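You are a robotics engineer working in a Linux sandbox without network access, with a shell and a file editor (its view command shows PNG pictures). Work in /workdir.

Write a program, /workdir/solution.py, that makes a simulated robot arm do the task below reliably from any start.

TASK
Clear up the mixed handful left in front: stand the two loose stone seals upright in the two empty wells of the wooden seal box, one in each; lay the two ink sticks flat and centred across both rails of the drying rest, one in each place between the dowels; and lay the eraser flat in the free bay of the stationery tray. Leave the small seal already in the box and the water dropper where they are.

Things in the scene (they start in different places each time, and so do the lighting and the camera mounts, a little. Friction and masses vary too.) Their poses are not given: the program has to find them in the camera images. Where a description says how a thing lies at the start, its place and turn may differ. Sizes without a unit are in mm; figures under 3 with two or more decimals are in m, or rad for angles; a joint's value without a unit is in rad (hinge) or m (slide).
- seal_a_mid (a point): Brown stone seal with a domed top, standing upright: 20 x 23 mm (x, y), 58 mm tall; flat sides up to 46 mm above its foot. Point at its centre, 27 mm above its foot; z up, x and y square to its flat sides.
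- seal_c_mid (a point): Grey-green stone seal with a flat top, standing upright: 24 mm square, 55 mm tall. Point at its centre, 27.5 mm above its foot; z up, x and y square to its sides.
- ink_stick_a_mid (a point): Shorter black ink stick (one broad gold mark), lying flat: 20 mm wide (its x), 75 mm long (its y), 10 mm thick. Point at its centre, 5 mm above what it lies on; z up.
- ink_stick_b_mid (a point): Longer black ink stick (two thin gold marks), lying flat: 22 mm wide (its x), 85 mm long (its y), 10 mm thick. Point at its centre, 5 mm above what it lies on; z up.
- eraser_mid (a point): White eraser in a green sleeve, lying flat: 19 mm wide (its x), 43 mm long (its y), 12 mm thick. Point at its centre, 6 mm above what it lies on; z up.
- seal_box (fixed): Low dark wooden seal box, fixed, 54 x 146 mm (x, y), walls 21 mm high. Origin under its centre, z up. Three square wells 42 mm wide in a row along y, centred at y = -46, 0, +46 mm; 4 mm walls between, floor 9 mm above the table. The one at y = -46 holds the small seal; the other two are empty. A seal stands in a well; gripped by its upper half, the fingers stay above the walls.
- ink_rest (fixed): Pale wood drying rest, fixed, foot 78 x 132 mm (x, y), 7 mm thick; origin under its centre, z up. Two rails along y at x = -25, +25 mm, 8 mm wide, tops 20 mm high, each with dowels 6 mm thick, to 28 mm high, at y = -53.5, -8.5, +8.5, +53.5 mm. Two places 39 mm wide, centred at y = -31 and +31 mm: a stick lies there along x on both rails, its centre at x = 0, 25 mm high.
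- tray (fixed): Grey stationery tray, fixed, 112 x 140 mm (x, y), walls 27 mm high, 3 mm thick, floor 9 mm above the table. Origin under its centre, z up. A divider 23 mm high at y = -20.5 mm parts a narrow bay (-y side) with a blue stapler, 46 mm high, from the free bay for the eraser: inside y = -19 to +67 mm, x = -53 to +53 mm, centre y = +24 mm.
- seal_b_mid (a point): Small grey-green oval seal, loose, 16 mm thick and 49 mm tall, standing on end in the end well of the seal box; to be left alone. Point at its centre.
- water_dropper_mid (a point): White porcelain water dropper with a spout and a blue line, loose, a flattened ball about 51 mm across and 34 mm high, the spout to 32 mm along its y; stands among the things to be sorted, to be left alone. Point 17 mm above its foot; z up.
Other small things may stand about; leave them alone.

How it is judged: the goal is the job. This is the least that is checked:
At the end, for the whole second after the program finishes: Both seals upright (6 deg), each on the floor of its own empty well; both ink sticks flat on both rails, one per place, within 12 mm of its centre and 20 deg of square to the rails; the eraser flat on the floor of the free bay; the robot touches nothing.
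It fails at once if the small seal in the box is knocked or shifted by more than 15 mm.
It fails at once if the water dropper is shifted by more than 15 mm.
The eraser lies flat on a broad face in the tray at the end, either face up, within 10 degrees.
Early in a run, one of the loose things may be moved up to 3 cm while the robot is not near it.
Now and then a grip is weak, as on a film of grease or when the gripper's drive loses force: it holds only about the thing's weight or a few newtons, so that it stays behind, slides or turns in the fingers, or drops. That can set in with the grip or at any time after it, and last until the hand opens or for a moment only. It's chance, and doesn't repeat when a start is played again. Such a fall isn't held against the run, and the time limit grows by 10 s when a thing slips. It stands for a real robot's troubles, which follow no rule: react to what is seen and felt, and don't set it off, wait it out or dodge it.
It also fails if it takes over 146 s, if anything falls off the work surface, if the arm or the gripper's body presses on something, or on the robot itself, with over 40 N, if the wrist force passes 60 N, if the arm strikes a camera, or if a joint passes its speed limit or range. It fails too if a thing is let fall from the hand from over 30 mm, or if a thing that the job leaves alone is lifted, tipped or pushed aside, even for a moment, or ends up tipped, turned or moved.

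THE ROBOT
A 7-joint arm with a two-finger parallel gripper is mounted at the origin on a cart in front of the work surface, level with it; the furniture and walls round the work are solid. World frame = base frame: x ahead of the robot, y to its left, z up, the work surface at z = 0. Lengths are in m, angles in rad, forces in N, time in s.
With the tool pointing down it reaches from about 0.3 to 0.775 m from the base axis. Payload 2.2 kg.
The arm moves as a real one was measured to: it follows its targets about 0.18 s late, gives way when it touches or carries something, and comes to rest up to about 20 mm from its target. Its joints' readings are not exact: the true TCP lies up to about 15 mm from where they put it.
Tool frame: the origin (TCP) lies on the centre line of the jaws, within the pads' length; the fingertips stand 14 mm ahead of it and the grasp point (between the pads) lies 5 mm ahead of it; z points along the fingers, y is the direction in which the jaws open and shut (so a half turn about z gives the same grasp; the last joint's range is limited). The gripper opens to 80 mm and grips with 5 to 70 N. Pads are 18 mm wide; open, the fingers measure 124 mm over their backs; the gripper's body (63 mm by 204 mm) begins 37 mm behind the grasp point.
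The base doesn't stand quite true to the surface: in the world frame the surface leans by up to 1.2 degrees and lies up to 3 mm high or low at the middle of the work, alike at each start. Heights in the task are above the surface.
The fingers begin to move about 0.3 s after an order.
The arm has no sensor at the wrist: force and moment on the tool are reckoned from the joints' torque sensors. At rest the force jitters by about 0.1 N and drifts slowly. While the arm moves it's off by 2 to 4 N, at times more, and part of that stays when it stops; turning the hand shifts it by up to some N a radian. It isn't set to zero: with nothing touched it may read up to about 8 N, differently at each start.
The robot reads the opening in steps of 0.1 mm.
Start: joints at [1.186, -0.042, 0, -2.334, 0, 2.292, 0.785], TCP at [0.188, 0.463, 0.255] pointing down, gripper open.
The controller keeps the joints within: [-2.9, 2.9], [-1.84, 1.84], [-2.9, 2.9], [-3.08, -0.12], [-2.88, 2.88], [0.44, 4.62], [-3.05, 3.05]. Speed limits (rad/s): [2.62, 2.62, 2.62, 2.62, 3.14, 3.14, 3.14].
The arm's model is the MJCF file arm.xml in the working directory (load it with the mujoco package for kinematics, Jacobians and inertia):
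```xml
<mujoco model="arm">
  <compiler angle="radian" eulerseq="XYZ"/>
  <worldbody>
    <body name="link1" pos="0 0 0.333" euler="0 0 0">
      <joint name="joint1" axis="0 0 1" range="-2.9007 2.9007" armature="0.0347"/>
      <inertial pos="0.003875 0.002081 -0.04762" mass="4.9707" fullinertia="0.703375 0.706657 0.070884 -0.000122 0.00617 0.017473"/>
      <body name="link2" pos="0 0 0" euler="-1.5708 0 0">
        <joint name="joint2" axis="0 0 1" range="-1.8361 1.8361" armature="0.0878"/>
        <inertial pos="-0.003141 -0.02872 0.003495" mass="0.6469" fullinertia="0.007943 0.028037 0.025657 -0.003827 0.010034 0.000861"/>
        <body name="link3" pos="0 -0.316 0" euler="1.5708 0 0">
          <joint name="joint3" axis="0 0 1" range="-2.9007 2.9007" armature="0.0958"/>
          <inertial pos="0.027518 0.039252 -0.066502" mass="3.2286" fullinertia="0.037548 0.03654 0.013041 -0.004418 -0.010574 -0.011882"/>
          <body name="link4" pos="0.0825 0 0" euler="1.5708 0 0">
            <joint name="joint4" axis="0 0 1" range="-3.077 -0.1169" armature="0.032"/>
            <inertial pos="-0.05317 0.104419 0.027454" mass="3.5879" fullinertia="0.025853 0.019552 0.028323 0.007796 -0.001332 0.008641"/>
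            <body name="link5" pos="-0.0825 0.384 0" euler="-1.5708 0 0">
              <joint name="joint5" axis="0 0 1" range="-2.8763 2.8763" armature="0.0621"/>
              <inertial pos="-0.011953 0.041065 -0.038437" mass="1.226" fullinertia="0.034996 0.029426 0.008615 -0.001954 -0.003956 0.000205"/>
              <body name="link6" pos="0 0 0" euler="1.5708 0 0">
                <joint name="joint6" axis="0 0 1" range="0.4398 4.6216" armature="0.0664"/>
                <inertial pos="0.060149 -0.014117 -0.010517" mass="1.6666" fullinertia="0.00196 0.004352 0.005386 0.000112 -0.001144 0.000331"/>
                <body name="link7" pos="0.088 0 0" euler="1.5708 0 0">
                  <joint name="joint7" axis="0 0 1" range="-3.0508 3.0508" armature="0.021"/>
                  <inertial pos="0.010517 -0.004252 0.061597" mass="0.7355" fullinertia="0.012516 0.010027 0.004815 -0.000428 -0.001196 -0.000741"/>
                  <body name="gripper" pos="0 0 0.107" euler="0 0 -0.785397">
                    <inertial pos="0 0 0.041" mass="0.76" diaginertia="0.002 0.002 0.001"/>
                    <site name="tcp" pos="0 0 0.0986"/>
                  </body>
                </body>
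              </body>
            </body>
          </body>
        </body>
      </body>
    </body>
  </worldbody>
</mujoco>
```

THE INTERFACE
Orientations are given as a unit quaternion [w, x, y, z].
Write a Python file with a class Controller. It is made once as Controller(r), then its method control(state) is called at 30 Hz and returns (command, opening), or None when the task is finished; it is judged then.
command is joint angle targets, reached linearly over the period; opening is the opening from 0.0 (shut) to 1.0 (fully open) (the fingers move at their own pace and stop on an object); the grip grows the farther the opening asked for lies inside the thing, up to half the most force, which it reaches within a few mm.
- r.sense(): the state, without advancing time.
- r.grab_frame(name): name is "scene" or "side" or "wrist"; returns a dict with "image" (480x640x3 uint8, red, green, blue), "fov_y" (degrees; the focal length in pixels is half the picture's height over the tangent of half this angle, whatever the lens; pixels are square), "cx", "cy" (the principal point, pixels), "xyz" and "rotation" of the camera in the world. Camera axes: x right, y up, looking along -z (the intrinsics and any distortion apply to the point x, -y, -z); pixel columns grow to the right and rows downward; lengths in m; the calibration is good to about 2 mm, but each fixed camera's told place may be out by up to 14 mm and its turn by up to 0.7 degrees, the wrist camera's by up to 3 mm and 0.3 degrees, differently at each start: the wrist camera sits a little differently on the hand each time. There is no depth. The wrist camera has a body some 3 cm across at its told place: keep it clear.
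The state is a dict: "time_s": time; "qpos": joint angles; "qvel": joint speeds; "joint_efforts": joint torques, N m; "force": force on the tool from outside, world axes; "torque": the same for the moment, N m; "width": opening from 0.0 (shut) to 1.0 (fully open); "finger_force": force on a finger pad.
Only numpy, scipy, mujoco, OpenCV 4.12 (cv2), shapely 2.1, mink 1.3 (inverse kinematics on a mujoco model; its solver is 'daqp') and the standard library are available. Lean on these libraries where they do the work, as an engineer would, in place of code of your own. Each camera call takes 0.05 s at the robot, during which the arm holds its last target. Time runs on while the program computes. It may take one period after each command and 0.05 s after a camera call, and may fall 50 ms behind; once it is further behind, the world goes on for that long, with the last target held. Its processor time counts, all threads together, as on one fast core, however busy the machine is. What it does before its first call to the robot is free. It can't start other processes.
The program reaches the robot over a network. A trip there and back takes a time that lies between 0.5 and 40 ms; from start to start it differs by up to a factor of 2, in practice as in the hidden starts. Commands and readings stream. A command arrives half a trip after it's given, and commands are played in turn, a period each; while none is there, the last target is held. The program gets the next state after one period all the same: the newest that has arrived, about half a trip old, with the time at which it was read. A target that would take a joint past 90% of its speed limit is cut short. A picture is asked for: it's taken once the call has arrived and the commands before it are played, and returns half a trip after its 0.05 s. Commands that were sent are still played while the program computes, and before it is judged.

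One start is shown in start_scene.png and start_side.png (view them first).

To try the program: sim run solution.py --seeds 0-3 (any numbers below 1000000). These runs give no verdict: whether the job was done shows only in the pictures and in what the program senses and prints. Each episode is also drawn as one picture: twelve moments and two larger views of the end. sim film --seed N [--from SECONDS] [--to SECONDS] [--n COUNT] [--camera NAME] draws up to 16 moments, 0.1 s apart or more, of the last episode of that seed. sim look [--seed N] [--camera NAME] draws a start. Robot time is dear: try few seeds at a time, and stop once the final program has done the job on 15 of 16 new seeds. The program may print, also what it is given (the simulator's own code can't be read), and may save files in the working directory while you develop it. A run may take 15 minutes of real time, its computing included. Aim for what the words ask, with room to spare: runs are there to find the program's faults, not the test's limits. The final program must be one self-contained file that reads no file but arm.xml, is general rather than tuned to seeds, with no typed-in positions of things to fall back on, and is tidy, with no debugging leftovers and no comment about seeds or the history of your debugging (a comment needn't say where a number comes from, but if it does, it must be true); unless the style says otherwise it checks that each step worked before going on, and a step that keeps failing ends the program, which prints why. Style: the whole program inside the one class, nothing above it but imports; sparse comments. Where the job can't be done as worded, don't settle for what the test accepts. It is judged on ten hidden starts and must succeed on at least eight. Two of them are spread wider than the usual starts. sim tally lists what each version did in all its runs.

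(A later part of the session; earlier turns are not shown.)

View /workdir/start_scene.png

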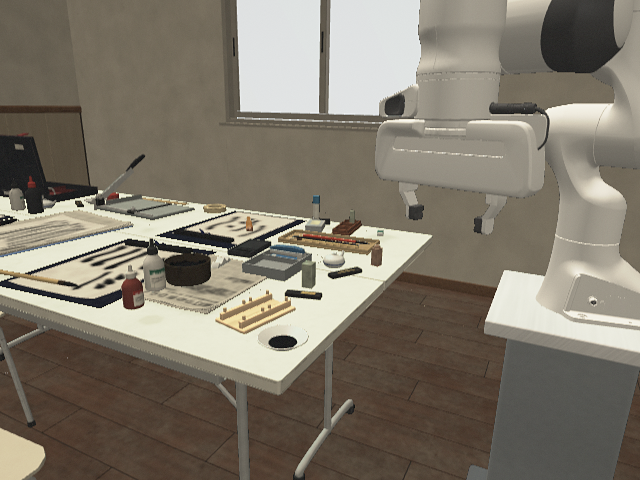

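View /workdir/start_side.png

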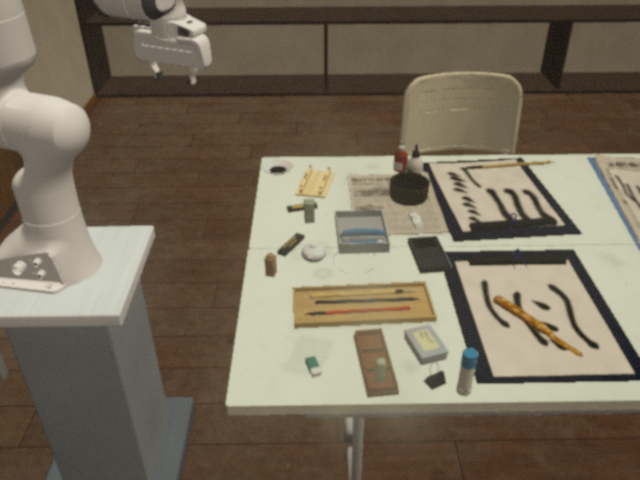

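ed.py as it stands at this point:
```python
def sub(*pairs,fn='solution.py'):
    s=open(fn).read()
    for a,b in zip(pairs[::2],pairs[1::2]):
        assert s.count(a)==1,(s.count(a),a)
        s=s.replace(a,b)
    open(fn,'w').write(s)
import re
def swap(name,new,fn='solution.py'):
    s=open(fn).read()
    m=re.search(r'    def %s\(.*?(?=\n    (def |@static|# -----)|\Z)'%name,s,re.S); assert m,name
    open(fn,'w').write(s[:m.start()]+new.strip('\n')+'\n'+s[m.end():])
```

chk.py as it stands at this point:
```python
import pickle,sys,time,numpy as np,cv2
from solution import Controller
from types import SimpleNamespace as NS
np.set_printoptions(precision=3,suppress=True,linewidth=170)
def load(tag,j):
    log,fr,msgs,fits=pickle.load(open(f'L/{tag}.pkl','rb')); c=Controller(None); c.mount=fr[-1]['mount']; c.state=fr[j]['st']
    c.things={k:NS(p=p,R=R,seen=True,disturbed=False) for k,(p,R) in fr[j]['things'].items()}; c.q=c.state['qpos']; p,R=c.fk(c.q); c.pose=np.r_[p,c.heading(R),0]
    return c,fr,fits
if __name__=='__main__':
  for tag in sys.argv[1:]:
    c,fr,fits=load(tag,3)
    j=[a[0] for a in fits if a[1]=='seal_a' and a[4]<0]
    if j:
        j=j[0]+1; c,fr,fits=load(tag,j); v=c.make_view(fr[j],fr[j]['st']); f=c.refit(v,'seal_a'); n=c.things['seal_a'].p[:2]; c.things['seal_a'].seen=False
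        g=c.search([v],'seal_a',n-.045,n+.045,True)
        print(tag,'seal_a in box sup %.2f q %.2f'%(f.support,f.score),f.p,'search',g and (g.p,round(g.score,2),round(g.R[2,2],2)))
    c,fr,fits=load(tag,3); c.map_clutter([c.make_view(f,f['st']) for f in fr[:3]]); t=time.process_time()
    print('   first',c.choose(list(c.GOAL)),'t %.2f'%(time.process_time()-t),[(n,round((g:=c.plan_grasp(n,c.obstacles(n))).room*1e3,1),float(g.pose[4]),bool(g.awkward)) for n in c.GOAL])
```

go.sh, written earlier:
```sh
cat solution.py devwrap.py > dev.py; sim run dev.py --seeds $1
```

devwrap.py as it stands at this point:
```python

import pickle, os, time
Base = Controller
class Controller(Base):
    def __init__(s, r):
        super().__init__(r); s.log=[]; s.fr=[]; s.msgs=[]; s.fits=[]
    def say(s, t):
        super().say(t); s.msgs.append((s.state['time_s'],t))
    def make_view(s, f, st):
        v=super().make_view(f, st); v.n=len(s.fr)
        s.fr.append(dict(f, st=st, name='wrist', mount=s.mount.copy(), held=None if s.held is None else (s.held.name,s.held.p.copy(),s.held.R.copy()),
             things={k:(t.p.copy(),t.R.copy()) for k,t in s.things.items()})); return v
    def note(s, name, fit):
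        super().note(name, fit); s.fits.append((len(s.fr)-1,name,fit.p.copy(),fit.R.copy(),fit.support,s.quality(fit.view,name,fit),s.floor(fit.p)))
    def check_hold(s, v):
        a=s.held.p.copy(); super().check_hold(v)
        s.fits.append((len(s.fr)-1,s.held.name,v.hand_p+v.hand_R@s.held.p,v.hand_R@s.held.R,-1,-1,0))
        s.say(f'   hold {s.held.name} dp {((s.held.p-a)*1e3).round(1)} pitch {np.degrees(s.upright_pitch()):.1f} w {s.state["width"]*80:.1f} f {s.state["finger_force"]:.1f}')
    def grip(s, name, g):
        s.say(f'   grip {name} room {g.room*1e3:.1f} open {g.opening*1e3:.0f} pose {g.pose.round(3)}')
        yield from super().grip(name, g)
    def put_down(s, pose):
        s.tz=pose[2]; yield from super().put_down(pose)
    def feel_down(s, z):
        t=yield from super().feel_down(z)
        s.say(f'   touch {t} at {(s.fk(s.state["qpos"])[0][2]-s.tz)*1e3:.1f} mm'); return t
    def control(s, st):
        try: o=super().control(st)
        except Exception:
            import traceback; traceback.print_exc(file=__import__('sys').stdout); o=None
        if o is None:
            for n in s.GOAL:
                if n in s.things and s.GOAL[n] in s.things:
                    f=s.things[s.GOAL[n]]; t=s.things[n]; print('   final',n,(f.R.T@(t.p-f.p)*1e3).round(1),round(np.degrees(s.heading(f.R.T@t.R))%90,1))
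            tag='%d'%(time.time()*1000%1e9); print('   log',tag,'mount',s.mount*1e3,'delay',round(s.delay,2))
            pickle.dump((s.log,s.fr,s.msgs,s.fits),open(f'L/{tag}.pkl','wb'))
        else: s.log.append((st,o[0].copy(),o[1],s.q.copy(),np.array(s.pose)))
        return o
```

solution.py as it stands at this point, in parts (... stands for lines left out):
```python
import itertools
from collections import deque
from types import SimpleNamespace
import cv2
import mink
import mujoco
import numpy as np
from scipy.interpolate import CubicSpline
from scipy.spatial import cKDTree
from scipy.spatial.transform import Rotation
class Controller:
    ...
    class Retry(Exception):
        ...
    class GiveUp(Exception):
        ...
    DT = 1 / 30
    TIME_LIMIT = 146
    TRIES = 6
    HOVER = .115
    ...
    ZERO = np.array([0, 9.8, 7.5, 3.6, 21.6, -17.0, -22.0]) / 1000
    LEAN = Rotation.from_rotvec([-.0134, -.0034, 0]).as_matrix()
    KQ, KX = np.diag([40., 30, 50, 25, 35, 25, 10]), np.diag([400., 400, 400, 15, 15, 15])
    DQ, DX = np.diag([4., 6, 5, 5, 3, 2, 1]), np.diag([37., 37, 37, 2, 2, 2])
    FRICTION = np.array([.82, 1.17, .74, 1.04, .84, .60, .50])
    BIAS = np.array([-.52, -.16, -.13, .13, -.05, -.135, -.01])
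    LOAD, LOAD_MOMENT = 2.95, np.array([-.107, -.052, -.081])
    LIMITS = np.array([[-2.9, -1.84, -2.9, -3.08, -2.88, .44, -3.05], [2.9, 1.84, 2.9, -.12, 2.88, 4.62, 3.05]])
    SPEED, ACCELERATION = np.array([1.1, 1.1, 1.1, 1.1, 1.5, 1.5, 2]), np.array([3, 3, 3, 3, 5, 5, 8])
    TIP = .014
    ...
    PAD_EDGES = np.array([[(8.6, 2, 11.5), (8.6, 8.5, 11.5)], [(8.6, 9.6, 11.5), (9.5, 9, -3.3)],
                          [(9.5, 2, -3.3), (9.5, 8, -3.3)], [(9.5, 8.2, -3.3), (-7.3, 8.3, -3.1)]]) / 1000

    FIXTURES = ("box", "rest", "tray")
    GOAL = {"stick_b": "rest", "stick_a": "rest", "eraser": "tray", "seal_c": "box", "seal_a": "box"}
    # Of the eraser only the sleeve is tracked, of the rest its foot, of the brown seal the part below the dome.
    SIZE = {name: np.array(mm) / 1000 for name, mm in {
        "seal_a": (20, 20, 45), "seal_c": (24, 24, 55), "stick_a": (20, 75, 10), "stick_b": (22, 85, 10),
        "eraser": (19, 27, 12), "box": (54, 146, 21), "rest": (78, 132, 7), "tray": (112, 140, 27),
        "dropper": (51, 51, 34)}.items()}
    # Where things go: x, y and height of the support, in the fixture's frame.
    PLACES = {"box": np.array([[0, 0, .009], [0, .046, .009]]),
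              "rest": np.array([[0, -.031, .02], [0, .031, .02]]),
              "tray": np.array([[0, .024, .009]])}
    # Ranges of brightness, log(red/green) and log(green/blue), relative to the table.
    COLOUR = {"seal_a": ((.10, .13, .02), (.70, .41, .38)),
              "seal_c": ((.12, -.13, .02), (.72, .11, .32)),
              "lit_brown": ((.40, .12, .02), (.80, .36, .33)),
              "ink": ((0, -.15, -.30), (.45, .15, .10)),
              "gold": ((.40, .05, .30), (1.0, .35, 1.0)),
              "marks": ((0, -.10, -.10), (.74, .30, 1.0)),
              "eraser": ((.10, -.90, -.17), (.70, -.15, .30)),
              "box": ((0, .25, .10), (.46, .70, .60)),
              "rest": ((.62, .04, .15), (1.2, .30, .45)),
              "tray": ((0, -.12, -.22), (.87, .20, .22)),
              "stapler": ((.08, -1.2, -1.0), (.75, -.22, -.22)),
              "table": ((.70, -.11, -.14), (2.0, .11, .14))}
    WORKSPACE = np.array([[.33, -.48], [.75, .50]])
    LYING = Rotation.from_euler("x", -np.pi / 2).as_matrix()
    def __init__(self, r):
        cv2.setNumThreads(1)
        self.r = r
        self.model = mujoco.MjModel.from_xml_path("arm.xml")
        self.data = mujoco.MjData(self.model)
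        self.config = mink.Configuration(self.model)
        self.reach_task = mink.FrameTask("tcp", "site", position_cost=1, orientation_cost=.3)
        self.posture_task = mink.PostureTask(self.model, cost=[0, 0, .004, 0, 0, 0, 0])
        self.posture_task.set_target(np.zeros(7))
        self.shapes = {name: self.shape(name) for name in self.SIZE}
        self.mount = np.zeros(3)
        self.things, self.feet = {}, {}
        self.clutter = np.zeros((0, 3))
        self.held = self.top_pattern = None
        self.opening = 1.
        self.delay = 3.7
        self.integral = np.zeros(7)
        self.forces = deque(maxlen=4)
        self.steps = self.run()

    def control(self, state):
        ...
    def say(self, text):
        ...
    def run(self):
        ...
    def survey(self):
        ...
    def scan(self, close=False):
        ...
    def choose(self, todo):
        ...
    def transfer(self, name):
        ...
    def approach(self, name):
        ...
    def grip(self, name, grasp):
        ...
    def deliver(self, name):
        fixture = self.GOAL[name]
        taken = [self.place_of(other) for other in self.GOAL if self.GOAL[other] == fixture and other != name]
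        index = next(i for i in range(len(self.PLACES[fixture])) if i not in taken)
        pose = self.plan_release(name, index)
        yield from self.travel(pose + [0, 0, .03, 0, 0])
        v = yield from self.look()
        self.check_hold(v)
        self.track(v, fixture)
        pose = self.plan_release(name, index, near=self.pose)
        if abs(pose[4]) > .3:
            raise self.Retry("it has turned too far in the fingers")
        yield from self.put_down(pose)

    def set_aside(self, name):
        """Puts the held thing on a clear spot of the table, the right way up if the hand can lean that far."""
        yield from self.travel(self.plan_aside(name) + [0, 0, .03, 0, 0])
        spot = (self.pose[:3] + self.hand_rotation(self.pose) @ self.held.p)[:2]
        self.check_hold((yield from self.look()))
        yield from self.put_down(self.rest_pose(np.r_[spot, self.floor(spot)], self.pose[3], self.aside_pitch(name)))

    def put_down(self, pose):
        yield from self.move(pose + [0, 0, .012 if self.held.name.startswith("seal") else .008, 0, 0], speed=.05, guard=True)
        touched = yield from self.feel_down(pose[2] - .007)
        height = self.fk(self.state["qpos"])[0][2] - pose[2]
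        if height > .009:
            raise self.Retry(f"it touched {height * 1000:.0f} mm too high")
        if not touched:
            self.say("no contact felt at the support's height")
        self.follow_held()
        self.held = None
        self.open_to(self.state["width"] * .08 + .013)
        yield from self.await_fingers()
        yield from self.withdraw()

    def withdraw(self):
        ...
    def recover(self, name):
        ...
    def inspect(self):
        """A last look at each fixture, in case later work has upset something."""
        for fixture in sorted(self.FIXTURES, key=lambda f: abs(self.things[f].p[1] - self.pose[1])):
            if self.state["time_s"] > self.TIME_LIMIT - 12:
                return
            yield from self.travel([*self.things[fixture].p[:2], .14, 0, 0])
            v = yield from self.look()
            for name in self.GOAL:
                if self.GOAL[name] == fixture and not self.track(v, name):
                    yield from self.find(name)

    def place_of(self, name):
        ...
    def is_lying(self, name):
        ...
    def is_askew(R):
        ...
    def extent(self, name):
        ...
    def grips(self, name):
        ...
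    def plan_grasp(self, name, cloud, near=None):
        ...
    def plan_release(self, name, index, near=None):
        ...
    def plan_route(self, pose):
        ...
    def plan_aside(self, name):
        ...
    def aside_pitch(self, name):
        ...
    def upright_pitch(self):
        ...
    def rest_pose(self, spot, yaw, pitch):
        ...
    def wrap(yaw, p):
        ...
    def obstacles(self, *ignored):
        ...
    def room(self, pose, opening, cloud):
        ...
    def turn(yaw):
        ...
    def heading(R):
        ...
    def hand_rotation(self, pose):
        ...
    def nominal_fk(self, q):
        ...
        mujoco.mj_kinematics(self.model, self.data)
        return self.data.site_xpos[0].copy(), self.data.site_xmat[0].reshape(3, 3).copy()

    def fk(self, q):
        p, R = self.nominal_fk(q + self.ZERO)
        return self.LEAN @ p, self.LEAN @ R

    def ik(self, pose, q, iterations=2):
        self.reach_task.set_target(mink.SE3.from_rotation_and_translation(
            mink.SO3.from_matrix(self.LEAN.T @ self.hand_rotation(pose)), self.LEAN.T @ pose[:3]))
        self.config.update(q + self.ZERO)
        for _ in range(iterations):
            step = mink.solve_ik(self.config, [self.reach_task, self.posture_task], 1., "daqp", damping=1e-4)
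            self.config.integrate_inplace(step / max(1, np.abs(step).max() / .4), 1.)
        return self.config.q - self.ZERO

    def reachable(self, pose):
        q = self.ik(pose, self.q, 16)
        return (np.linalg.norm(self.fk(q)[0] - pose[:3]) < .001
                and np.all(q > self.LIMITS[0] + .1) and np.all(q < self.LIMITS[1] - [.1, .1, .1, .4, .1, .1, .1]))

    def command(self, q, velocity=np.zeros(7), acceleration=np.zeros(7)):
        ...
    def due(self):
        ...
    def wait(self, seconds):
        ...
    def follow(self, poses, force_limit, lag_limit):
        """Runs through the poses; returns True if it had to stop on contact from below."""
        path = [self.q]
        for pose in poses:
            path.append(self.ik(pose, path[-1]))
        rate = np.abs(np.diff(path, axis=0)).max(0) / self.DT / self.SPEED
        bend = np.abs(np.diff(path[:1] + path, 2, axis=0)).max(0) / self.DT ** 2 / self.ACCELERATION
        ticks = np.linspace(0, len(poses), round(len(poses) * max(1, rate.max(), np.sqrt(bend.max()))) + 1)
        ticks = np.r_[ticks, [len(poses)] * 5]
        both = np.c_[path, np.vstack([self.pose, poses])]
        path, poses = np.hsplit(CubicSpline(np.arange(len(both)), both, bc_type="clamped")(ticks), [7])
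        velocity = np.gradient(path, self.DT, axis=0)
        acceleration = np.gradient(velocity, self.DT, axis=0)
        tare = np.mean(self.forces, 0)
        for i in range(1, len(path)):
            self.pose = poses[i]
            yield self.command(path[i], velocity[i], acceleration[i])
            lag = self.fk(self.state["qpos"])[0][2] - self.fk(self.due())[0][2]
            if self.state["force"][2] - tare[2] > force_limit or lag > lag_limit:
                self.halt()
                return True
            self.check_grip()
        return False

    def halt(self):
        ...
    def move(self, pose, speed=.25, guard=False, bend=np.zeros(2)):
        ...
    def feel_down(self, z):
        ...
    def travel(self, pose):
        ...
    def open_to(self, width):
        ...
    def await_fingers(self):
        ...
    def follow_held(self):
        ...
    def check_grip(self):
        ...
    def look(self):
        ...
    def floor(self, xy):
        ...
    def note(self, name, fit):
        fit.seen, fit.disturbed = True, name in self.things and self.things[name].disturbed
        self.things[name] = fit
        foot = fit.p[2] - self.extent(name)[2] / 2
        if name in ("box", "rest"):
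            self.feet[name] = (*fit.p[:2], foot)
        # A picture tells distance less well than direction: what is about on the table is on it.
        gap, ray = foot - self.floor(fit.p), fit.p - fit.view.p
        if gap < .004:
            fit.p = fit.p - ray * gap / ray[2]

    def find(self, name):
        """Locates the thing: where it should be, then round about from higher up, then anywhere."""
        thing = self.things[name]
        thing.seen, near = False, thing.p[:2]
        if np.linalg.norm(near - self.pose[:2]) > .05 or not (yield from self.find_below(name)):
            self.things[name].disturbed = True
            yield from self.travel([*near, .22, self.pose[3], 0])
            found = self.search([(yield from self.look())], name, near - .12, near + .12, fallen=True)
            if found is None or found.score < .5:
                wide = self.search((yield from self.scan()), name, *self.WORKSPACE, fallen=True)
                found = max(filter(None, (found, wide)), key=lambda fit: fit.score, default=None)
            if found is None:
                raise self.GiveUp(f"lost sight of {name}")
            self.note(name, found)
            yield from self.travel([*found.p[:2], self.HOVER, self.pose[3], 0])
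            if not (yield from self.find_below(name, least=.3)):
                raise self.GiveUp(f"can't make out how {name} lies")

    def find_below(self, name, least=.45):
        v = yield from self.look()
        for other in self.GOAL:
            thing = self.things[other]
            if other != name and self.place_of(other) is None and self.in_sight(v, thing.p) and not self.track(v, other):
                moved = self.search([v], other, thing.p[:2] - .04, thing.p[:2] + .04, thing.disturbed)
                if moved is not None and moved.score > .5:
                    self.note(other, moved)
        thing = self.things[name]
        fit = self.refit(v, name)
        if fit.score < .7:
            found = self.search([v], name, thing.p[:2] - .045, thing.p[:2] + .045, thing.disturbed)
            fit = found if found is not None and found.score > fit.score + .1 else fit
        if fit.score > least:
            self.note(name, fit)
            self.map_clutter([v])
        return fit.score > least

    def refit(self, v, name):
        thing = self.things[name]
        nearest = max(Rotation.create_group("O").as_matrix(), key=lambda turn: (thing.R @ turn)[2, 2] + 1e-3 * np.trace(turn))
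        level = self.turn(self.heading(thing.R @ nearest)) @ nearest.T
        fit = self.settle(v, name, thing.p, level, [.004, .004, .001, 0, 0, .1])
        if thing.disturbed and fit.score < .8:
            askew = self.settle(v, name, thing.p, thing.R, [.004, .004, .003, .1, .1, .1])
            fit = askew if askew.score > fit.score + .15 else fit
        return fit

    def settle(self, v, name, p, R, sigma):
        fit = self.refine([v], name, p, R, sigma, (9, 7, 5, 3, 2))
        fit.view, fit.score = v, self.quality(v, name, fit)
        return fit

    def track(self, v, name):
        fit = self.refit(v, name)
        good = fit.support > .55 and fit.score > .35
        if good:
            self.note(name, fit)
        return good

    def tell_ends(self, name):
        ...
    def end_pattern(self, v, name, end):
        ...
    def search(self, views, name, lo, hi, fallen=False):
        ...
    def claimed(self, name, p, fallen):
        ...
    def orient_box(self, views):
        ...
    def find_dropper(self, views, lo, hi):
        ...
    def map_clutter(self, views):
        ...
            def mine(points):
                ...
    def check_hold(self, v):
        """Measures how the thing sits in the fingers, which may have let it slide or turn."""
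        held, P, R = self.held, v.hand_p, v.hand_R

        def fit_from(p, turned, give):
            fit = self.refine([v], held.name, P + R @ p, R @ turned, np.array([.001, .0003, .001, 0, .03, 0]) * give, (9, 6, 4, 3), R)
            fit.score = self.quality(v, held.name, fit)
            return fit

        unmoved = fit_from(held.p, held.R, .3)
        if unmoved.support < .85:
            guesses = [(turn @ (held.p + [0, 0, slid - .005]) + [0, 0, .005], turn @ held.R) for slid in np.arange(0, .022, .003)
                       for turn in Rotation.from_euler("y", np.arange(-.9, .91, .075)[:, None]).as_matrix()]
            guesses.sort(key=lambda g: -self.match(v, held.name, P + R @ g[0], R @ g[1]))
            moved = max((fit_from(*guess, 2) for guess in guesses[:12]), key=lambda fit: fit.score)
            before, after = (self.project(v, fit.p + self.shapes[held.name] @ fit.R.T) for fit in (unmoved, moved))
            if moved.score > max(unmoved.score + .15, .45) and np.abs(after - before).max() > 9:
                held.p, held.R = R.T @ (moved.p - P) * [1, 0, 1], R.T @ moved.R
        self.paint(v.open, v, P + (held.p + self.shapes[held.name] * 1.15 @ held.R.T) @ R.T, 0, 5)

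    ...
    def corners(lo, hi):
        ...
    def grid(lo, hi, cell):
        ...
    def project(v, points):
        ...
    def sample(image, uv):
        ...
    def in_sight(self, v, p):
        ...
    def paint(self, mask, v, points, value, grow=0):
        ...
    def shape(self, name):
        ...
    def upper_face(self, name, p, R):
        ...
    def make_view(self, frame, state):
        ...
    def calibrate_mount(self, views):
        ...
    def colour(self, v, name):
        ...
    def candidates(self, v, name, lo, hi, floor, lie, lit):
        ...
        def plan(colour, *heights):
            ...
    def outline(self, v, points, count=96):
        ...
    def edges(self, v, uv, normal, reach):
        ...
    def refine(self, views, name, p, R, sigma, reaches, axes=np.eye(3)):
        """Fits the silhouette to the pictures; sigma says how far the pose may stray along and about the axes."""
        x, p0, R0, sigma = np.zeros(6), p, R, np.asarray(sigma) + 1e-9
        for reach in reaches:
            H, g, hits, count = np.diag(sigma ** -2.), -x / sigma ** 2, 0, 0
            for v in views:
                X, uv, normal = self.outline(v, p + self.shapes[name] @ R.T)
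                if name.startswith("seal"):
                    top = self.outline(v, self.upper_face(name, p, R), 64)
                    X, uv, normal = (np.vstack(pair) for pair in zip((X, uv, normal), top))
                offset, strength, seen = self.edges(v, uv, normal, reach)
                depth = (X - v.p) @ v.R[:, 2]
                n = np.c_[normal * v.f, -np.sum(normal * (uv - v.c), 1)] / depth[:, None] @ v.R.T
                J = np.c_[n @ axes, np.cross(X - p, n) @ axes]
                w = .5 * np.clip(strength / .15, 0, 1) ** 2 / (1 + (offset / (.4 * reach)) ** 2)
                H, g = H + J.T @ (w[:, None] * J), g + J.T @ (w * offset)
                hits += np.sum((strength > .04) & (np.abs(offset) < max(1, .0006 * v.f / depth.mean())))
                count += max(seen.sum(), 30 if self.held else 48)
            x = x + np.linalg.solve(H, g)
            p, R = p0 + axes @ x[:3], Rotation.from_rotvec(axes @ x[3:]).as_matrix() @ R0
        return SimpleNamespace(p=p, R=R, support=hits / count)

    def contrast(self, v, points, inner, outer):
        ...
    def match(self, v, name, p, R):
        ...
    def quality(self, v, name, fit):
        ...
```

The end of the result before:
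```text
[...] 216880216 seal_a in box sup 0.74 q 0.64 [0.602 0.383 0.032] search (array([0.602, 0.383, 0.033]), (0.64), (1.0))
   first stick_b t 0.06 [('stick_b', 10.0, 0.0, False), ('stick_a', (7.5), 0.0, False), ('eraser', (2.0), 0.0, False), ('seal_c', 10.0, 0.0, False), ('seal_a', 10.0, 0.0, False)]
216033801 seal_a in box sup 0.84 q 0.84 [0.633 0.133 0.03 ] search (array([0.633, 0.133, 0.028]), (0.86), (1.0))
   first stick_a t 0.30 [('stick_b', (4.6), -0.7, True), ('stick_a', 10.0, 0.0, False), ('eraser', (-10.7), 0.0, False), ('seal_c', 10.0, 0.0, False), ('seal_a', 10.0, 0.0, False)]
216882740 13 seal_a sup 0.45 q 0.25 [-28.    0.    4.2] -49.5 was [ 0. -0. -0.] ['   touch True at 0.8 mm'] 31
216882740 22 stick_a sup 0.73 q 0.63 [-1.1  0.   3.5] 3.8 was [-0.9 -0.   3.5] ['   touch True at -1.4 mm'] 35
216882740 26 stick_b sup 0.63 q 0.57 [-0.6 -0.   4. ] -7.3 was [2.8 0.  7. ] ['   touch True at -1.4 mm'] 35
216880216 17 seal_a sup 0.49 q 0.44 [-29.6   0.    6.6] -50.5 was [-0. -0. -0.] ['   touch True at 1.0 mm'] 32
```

```bash
cd /workdir; python - <<'E'
from ed import sub,swap
sub('''            guesses = [(turn @ (held.p + [0, 0, slid - .005]) + [0, 0, .005], turn @ held.R) for slid in np.arange(0, .022, .003)
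                       for turn in Rotation.from_euler("y", np.arange(-.9, .91, .075)[:, None]).as_matrix()]
''','''            swing = .45 if held.name.startswith("seal") else .9
            turns = Rotation.from_euler("y", np.linspace(-swing, swing, 19)[:, None]).as_matrix()
            guesses = [(turn @ (held.p + [0, 0, slid - .005]) + [0, 0, .005], turn @ held.R)
                       for slid in np.arange(0, .02, .003) for turn in turns]
''',
'max(unmoved.score + .15, .45) and','max(unmoved.score + .2, .6) and',
'max(1, .0006 * v.f','max(1, .0007 * v.f',
'"seal_a": (20, 20, 45)','"seal_a": (20, 20, 44.5)')
E
T="216736553 216739285 216746459 216738560 216882740 216880216 216033801"; python hold.py $T | grep -v "q 0.[6-9]\|q 1"; sh go.sh 12,14,15 || true
```

```text
216736553 21 seal_a sup 0.29 q 0.27 [0. 0. 0.] 0.0 was [-0.8 -0.   1.5] ['   touch True at -1.6 mm'] 35
216738560 13 seal_a sup 0.57 q 0.51 [0. 0. 0.] -0.0 was [ 0. -0. -0.] ['   touch True at 0.2 mm'] 35
216882740 5 eraser sup 0.53 q 0.53 [0. 0. 0.] 0.0 was [ 0. -0. -0.] ['   touch True at 1.1 mm'] 35
216882740 13 seal_a sup 0.74 q 0.56 [0. 0. 0.] -0.0 was [ 0. -0. -0.] ['   touch True at 0.8 mm'] 31
216882740 26 stick_b sup 0.63 q 0.57 [-0.7 -0.   4.1] -7.1 was [2.8 0.  7. ] ['   touch True at -1.4 mm'] 35
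216880216 17 seal_a sup 0.42 q 0.37 [0. 0. 0.] 0.0 was [-0. -0. -0.] ['   touch True at 1.0 mm'] 32
seed 12: ran (49.98 s, 3.98 s of it while the program computed)
  peaks (forces smoothed over 0.04 s; joint_speed as a share of its limit): {'wrist_N': 4.74, 'joint_speed': 0.51}
  printed:
      14.6 s     grip stick_a room 10.0 open 40 pose [ 0.438 -0.12   0.016 -0.107  0.   ]
      19.2 s     hold stick_a dp [0. 0. 0.] pitch 0.0 w 19.5 f 35.0
      20.6 s     touch True at 0.8 mm
      23.1 s  stick_a is in the rest
      28.1 s     grip eraser room 9.7 open 39 pose [ 0.433 -0.303  0.018  0.515 -0.4  ]
      38.1 s     hold eraser dp [-6.5  0.   5.9] pitch -45.4 w 16.7 f 35.0
      41.9 s     touch True at 2.7 mm
      48.4 s  eraser is not yet in the tray
      48.4 s  stopped: seal_c is out of reach
       final stick_b [187.2  12.2   1.5] 73.7
       final stick_a [ -0.1 -31.7  21.5] 89.9
       final eraser [ -48.1 -153.3   -7.5] 89.3
       final seal_c [-49.2 394.9  17. ] 84.6
       final seal_a [-44.1 273.4  11.8] 12.3
       log 217197531 mount [-0.6  0.8  1.8] delay 4.09
seed 14: ran (131.17 s, 10.73 s of it while the program computed)
  peaks (forces smoothed over 0.04 s; joint_speed as a share of its limit): {'wrist_N': 4.44, 'joint_speed': 0.63}
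  printed:
      14.4 s     grip eraser room 10.0 open 39 pose [ 0.447  0.002  0.016 -1.528  0.   ]
      19.5 s     hold eraser dp [0. 0. 0.] pitch -0.0 w 17.3 f 35.0
      20.8 s     touch True at 1.1 mm
      23.4 s  eraser is in the tray
      26.5 s     grip stick_a room 10.0 open 40 pose [0.434 0.085 0.016 0.95  0.   ]
      31.7 s     hold stick_a dp [0. 0. 0.] pitch 0.0 w 19.5 f 35.0
      33.0 s     touch True at 0.1 mm
      35.5 s  stick_a is in the rest
      39.3 s     grip stick_b room 5.7 open 42 pose [0.455 0.27  0.016 0.997 0.   ]
      45.0 s     hold stick_b dp [0. 0. 0.] pitch 0.0 w 21.5 f 35.0
      46.3 s     touch True at -0.5 mm
      48.9 s  stick_b is in the rest
      52.3 s     grip seal_c room 10.0 open 44 pose [0.408 0.184 0.043 0.434 0.   ]
      57.8 s     hold seal_c dp [0. 0. 0.] pitch 0.0 w 23.6 f 35.0
      59.2 s     touch True at 0.4 mm
      61.6 s  seal_c is in the box
      65.0 s     grip seal_a room 10.0 open 40 pose [ 0.415 -0.294  0.043 -1.172  0.   ]
      70.8 s     hold seal_a dp [0. 0. 0.] pitch -0.0 w 19.7 f 33.7
      72.3 s     touch True at 0.8 mm
      74.7 s  seal_a is in the box
     102.7 s  seal_a: not where it was seen
     129.7 s  done: everything seen in its place
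       final stick_b [ 0.4 30.9 21.1] 89.8
       final stick_a [ -0.2 -31.7  19.9] 0.4
       final eraser [ 0.9 25.1  4.5] 90.0
       final seal_c [ 0.5  1.1 24.5] 0.0
       final seal_a [ 1.2 47.  21.4] 89.8
       log 217307569 mount [ 1.8 -0.2  0.6] delay 3.94
seed 15: ran (83.6 s, 5.71 s of it while the program computed)
  peaks (forces smoothed over 0.04 s; joint_speed as a share of its limit): {'wrist_N': 4.52, 'joint_speed': 0.64}
  printed:
      16.9 s     grip stick_b room 10.0 open 42 pose [0.527 0.179 0.016 0.567 0.   ]
      22.1 s     hold stick_b dp [0. 0. 0.] pitch 0.0 w 21.5 f 35.0
      23.6 s     touch True at -0.3 mm
      26.2 s  stick_b is in the rest
      28.7 s     grip stick_a room 10.0 open 40 pose [ 0.436 -0.185  0.016 -1.158  0.   ]
      32.5 s     hold stick_a dp [0. 0. 0.] pitch -0.0 w 19.5 f 35.0
      34.0 s     touch True at 0.2 mm
      36.5 s  stick_a is in the rest
      39.4 s     grip eraser room 2.0 open 39 pose [0.516 0.075 0.016 1.308 0.   ]
      43.8 s     hold eraser dp [0. 0. 0.] pitch 0.0 w 17.3 f 35.0
      45.1 s     touch True at 0.4 mm
      47.7 s  eraser is in the tray
      50.3 s     grip seal_a room 10.0 open 40 pose [ 0.528 -0.026  0.043  0.321  0.   ]
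      55.8 s     hold seal_a dp [0. 0. 0.] pitch -0.0 w 19.7 f 32.6
      57.5 s     touch True at 0.7 mm
      60.0 s  seal_a is in the box
      62.4 s     grip seal_c room 10.0 open 44 pose [0.395 0.272 0.043 1.4   0.   ]
      64.9 s  seal_c: it slipped out of the fingers
      68.1 s     grip seal_c room 10.0 open 44 pose [0.396 0.272 0.043 1.403 0.   ]
      73.3 s     hold seal_c dp [0. 0. 0.] pitch -0.0 w 23.6 f 35.0
      74.8 s     touch True at 0.8 mm
      77.2 s  seal_c is in the box
      82.3 s  done: everything seen in its place
       final stick_b [  0.  -31.5  20.9] 0.1
       final stick_a [-0.1 31.2 20.9] 0.0
       final eraser [ 0.8 24.   3.6] 0.5
       final seal_c [ 0.9 46.3 26.7] 89.9
       final seal_a [ 0.5  1.4 21.3] 0.1
       log 217259268 mount [-0.4  3.2  1.8] delay 3.96
seed 12 drawn, picture: /workdir/pics/film_19_12.png
seed 14 drawn, picture: /workdir/pics/film_19_14.png
seed 15 drawn, picture: /workdir/pics/film_19_15.png
3 run
```

```bash
cd /workdir; python show.py 217307569 23 32; cp m.png a.png; python show.py 217197531 8 11; python -c "
import cv2,numpy as np
cv2.imwrite('m.png',np.vstack([cv2.imread(f) for f in ('a.png','m.png')]))"
```

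View /workdir/m.png

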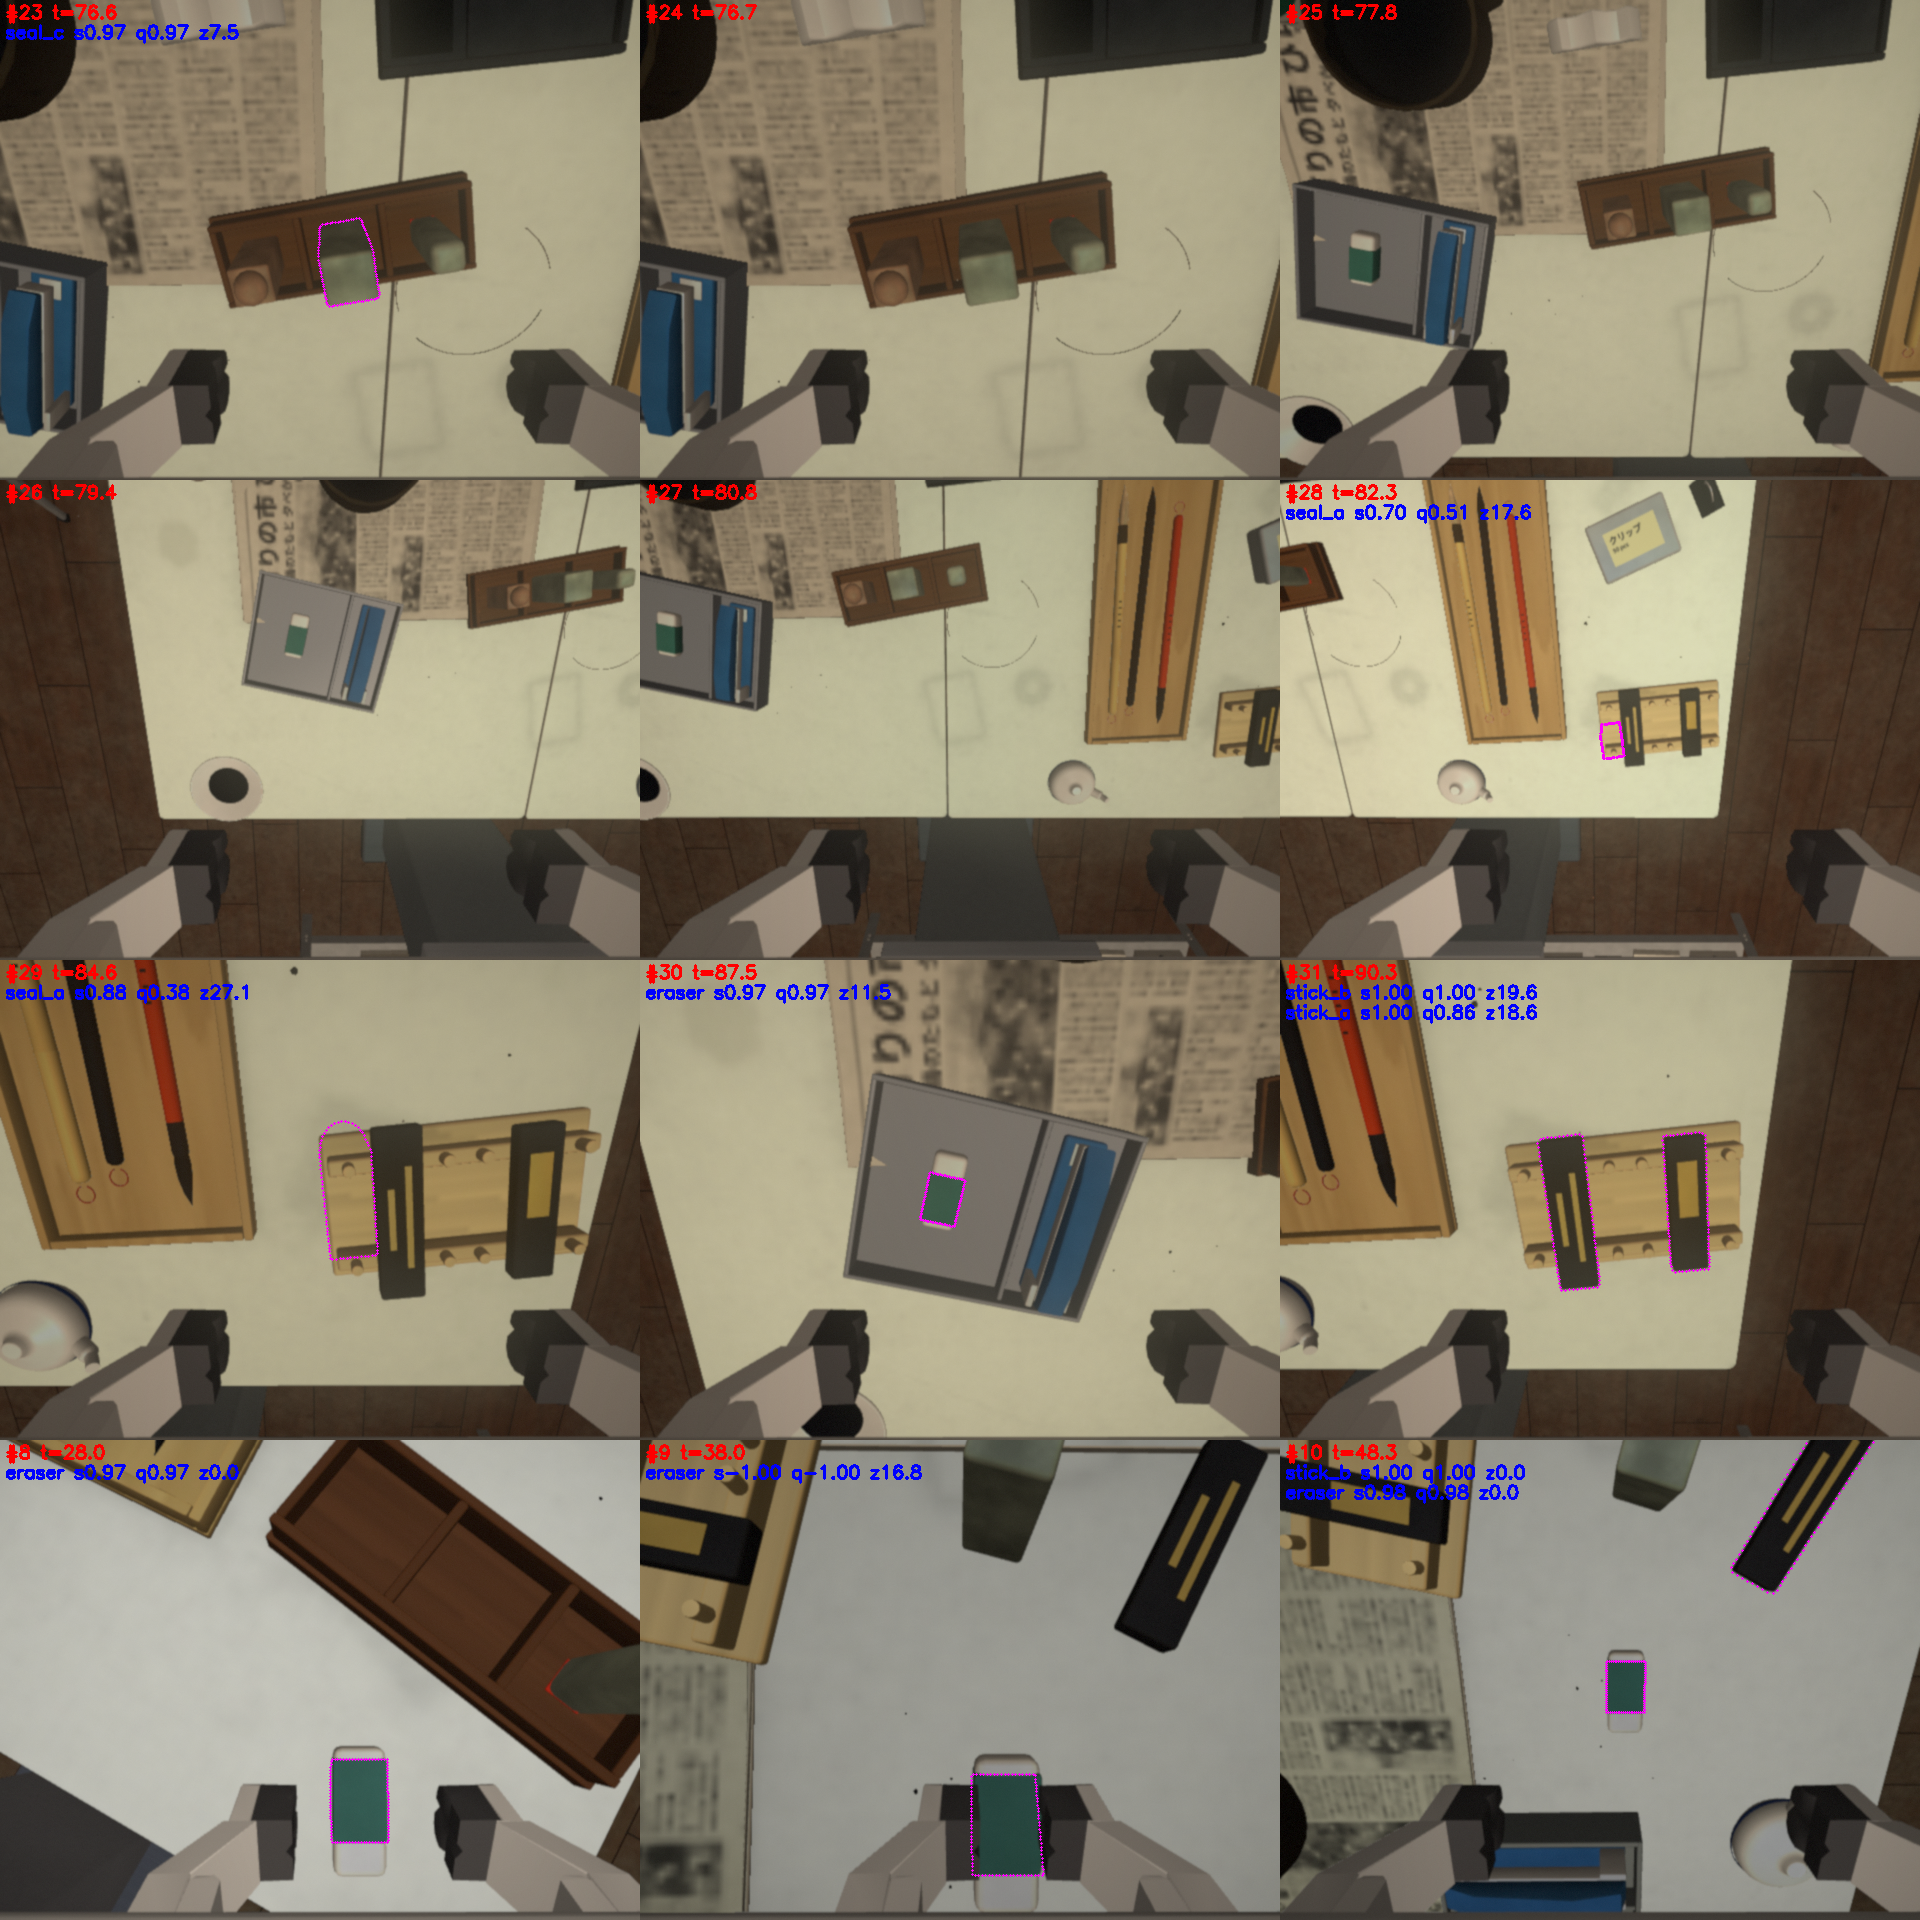

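```bash
cd /workdir; python - <<'E'
from ed import sub,swap
sub('''        self.posture_task = mink.PostureTask(self.model, cost=[0, 0, .004, 0, 0, 0, 0])
        self.posture_task.set_target(np.zeros(7))
''','''        self.posture_task = mink.PostureTask(self.model, cost=np.array([2, 2, 4, 2, 1.5, 1.5, 1]) / 1000)
''',
'''        path = [self.q]
        for pose in poses:
            path.append(self.ik(pose, path[-1]))
''','''        poses = np.vstack([self.pose, poses])
        steps = np.abs(np.diff(poses, axis=0)) @ [1, 1, 1, .05, .05]
        path = [self.ik(self.pose, self.q)]
        for pose, step in zip(poses[1:], steps):
            path.append(self.ik(pose, path[-1], straighten=10 * step))
        if np.linalg.norm(self.fk(path[-1])[0] - poses[-1, :3]) > .003:
            raise self.Retry("the arm can't reach there")
        path = path + np.outer(1 - np.cumsum([0, *steps]) / (steps.sum() + 1e-9), self.q - path[0])
''',
'np.diff(path[:1] + path, 2, axis=0)','np.diff(np.vstack([self.q, path]), 2, axis=0)',
'''        ticks = np.linspace(0, len(poses), round(len(poses) * max(1, rate.max(), np.sqrt(bend.max()))) + 1)
        ticks = np.r_[ticks, [len(poses)] * 5]
        both = np.c_[path, np.vstack([self.pose, poses])]
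        path, poses = np.hsplit(CubicSpline(np.arange(len(both)), both, bc_type="clamped")(ticks), [7])
''','''        ticks = np.linspace(0, len(steps), round(len(steps) * max(1, rate.max(), np.sqrt(bend.max()))) + 1)
        spline = CubicSpline(np.arange(len(path)), np.c_[path, poses], bc_type="clamped")
        path, poses = np.hsplit(spline(np.r_[ticks, [len(steps)] * 5]), [7])
''',
'''        self.config.update(q + self.ZERO)
        for _ in range(iterations):
            step = mink.solve_ik(self.config, [self.reach_task, self.posture_task], 1., "daqp", damping=1e-4)
''','''        self.config.update(q + self.ZERO)
        self.posture_task.set_target((q + self.ZERO) * [1, 1, 1 - straighten, 1, 1, 1, 1])
        for _ in range(iterations):
            step = mink.solve_ik(self.config, [self.reach_task, self.posture_task], 1., "daqp")
''',
'def ik(self, pose, q, iterations=2):','def ik(self, pose, q, iterations=2, straighten=0.):',
'''        q = self.ik(pose, self.q, 16)
''','''        azimuth = np.arctan2(pose[1], pose[0])
        q = self.ik(pose, np.array([azimuth, .4, 0, -2.1, 0, 2.5, np.pi / 4 + azimuth - pose[3]]), 10)
''',
'''            for name in self.GOAL:
                if self.GOAL[name] == fixture and not self.track(v, name):
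                    yield from self.find(name)
''','''            for name, thing in [(name, self.things[name]) for name in self.GOAL if self.GOAL[name] == fixture]:
                if self.match(v, name, thing.p, thing.R) < .3 and not self.track(v, name):
                    yield from self.find(name)
''',
'''        # A picture tells distance less well than direction: what is about on the table is on it.
        gap, ray = foot - self.floor(fit.p), fit.p - fit.view.p
        if gap < .004:
            fit.p = fit.p - ray * gap / ray[2]
''','''        # A picture tells distance less well than direction: what is about on a support is on it.
        placed = name in self.GOAL and self.place_of(name) is not None
        gap = foot - self.floor(fit.p) - (self.PLACES[self.GOAL[name]][0, 2] if placed else 0)
        if placed or gap < .004:
            ray = fit.p - fit.view.p
            fit.p = fit.p - ray * gap / ray[2]
''',
'((.40, .12, .02), (.80, .36, .33))','((.40, .12, .02), (.69, .36, .33))',
'unmoved = fit_from(held.p, held.R, .3)\n        if unmoved.support < .85:','unmoved = fit_from(held.p, held.R, .7)\n        # Too little of the eraser shows to tell, and it falls flat anyway.\n        if unmoved.support < .85 and held.name != "eraser":',
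'    def put_down(self, pose):','    def put_down(self, pose, leeway):',
'if height > .009:','if height > leeway:',
'''        yield from self.put_down(pose)''','''        yield from self.put_down(pose, .014 if name == "eraser" else .009)''',
'self.pose[3], self.aside_pitch(name)))','self.pose[3], self.aside_pitch(name)), .025)',
'''        fit = self.settle(v, name, thing.p, level, [.004, .004, .001, 0, 0, .1])
''','''        fit = max((self.settle(v, name, thing.p, level, [.004, .004, .0005, 0, 0, .1], reaches)
                   for reaches in ((9, 7, 5, 3, 2), (3, 2, 2))), key=lambda fit: fit.score)
''',
'''    def settle(self, v, name, p, R, sigma):
        fit = self.refine([v], name, p, R, sigma, (9, 7, 5, 3, 2))''','''    def settle(self, v, name, p, R, sigma, reaches=(9, 7, 5, 3, 2)):
        fit = self.refine([v], name, p, R, sigma, reaches)''',
'''        good = fit.support > .55 and fit.score > .35
''','''        good = fit.support > .5 and fit.score > .35
''',
'self.find_below(name, least=.3)','self.find_below(name)',
'def find_below(self, name, least=.45):','def find_below(self, name):',
'''        if fit.score > least:
            self.note(name, fit)
            self.map_clutter([v])
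        return fit.score > least
''','''        if fit.score < .4:
            return False
        self.note(name, fit)
        self.map_clutter([v])
        return True
''')
sub('def put_down(s, pose):','def put_down(s, pose, l):','put_down(pose)','put_down(pose,l)',fn='devwrap.py')
E
cat > tm.py <<'E'
from chk import *
c,fr,fits=load('217307569',3)
from collections import deque
c.q=np.array([1.186,-.042,0,-2.334,0,2.292,.785]); c.sent=deque([c.q]*8,maxlen=8); p,R=c.fk(c.q); c.pose=np.r_[p,c.heading(R),0]; c.forces.append(np.zeros(3)); c.state=dict(c.state,force=np.zeros(3),qpos=c.q,qvel=np.zeros(7))
for P in ([.575,.3,.33,0,0],[.575,.03,.33,0,0],[.43,-.3,.115,.5,0],[.43,-.3,.05,.5,-.4],[.43,-.3,.1,.5,-.4],[.5,.1,.1,0,-.4],[.5,.1,.05,0,-.7],[.5,.1,.115,0,0],[.5,.1,.05,1.5,.7],[.45,.1,.1,1.5,-1],[.45,.1,.1,3.1,-1],[.45,.1,.1,3.1,0],[.65,.15,.1,0,0],[.65,.15,.1,0,.55],[.65,.15,.1,-1.5,0],[.43,.3,.1,-1.5,0],[.43,.3,.05,-1.5,0]):
    t=time.process_time(); U=[]
    for u in c.move(P): U.append(u); c.state['qpos']=c.due()
    print(P,'T %.2f'%(len(U)/30),'cmd speed %.2f'%(np.abs(np.diff(U,axis=0))*30/np.array([2.62]*4+[3.14]*3)).max(),c.q,c.reachable(np.array(P)),'cpu %.2f'%(time.process_time()-t))
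c,fr,fits=load('217307569',23); v=c.make_view(fr[23],fr[23]['st']); t=c.things['seal_a']; f=c.refit(v,'seal_a'); print(f.support,f.score,c.match(v,'seal_a',t.p,t.R))
E
python tm.py; python chk.py 216736553 216739285 216746459 216738560 216882740 216880216 217307569| grep box
```

```text
[0.575, 0.3, 0.33, 0, 0] T 1.90 cmd speed 0.37 [ 0.488  0.293 -0.027 -1.67  -0.001  1.989  1.268] True cpu 0.09
[0.575, 0.03, 0.33, 0, 0] T 1.30 cmd speed 0.26 [ 0.076  0.082 -0.044 -1.967 -0.003  2.069  0.838] True cpu 0.05
[0.43, -0.3, 0.115, 0.5, 0] T 1.83 cmd speed 0.44 [-0.59   0.306 -0.028 -2.307  0.009  2.626 -0.329] True cpu 0.07
[0.43, -0.3, 0.05, 0.5, -0.4] T 1.53 cmd speed 0.51 [-0.687  0.469  0.061 -2.281  0.994  2.759 -1.268] True cpu 0.05
[0.43, -0.3, 0.1, 0.5, -0.4] T 0.67 cmd speed 0.32 [-0.671  0.335  0.029 -2.331  0.873  2.693 -1.137] True cpu 0.02
[0.5, 0.1, 0.1, 0, -0.4] T 3.00 cmd speed 0.65 [ 0.538  0.341 -0.159 -2.491  0.925  3.269  0.255] True cpu 0.08
[0.5, 0.1, 0.05, 0, -0.7] T 3.40 cmd speed 0.62 [ 0.21   0.628  0.094 -2.559  0.304  3.921  0.764] True cpu 0.04
[0.5, 0.1, 0.115, 0, 0] T 5.50 cmd speed 0.56 [ 0.421  0.266 -0.224 -2.367  0.126  2.645  0.891] True cpu 0.08
[0.5, 0.1, 0.05, 1.5, 0.7] T 2.87 cmd speed 0.24 [ 0.422  0.554 -0.069 -2.094 -0.75   2.195  0.241] True cpu 0.11
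[0.45, 0.1, 0.1, 1.5, -1] T 5.70 cmd speed 0.49 [-0.113  0.339  0.03  -2.416  1.306  2.109 -1.886] True cpu 0.13
[0.45, 0.1, 0.1, 3.1, -1] T 1.87 cmd speed 0.43 [ 0.107  0.697  0.031 -1.725  0.123  1.453 -2.209] True cpu 0.07
[0.45, 0.1, 0.1, 3.1, 0] T 1.77 cmd speed 0.49 [ 0.188  0.196  0.018 -2.532  0.     2.751 -2.1  ] True cpu 0.07
[0.65, 0.15, 0.1, 0, 0] T 3.43 cmd speed 0.57 [ 0.243  0.649 -0.031 -1.743  0.02   2.415  1.002] True cpu 0.09
[0.65, 0.15, 0.1, 0, 0.55] T 1.60 cmd speed 0.43 [ 0.194  1.05  -0.017 -0.971  0.096  1.501  0.969] True cpu 0.03
[0.65, 0.15, 0.1, -1.5, 0] T 2.60 cmd speed 0.50 [ 0.265  0.65  -0.055 -1.743  0.041  2.414  2.489] True cpu 0.06
[0.43, 0.3, 0.1, -1.5, 0] T 1.37 cmd speed 0.40 [ 0.582  0.316  0.015 -2.323 -0.009  2.667  2.9  ] True cpu 0.03
[0.43, 0.3, 0.05, -1.5, 0] T 0.67 cmd speed 0.33 [ 0.591  0.442  0.008 -2.301 -0.005  2.772  2.897] True cpu 0.03
0.625 0.5758107503255208 0.9067749023437499
216736553 seal_a in box sup 0.64 q 0.64 [ 0.461 -0.253  0.03 ] search (array([ 0.461, -0.253,  0.029]), np.float64(0.66), np.float64(1.0))
216739285 seal_a in box sup 0.71 q 0.71 [0.587 0.367 0.029] search (array([0.587, 0.366, 0.025]), np.float64(0.75), np.float64(1.0))
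216746459 seal_a in box sup 0.78 q 0.78 [ 0.521 -0.258  0.031] search (array([ 0.522, -0.259,  0.029]), np.float64(0.81), np.float64(1.0))
216738560 seal_a in box sup 0.73 q 0.69 [ 0.574 -0.258  0.031] search (array([ 0.574, -0.259,  0.029]), np.float64(0.74), np.float64(1.0))
216882740 seal_a in box sup 0.66 q 0.63 [0.644 0.138 0.032] search (array([0.644, 0.138, 0.031]), np.float64(0.64), np.float64(1.0))
216880216 seal_a in box sup 0.76 q 0.65 [0.602 0.383 0.032] search (array([0.602, 0.382, 0.031]), np.float64(0.69), np.float64(1.0))
217307569 seal_a in box sup 0.68 q 0.64 [0.644 0.138 0.032] search (array([0.643, 0.139, 0.029]), np.float64(0.63), np.float64(1.0))
```

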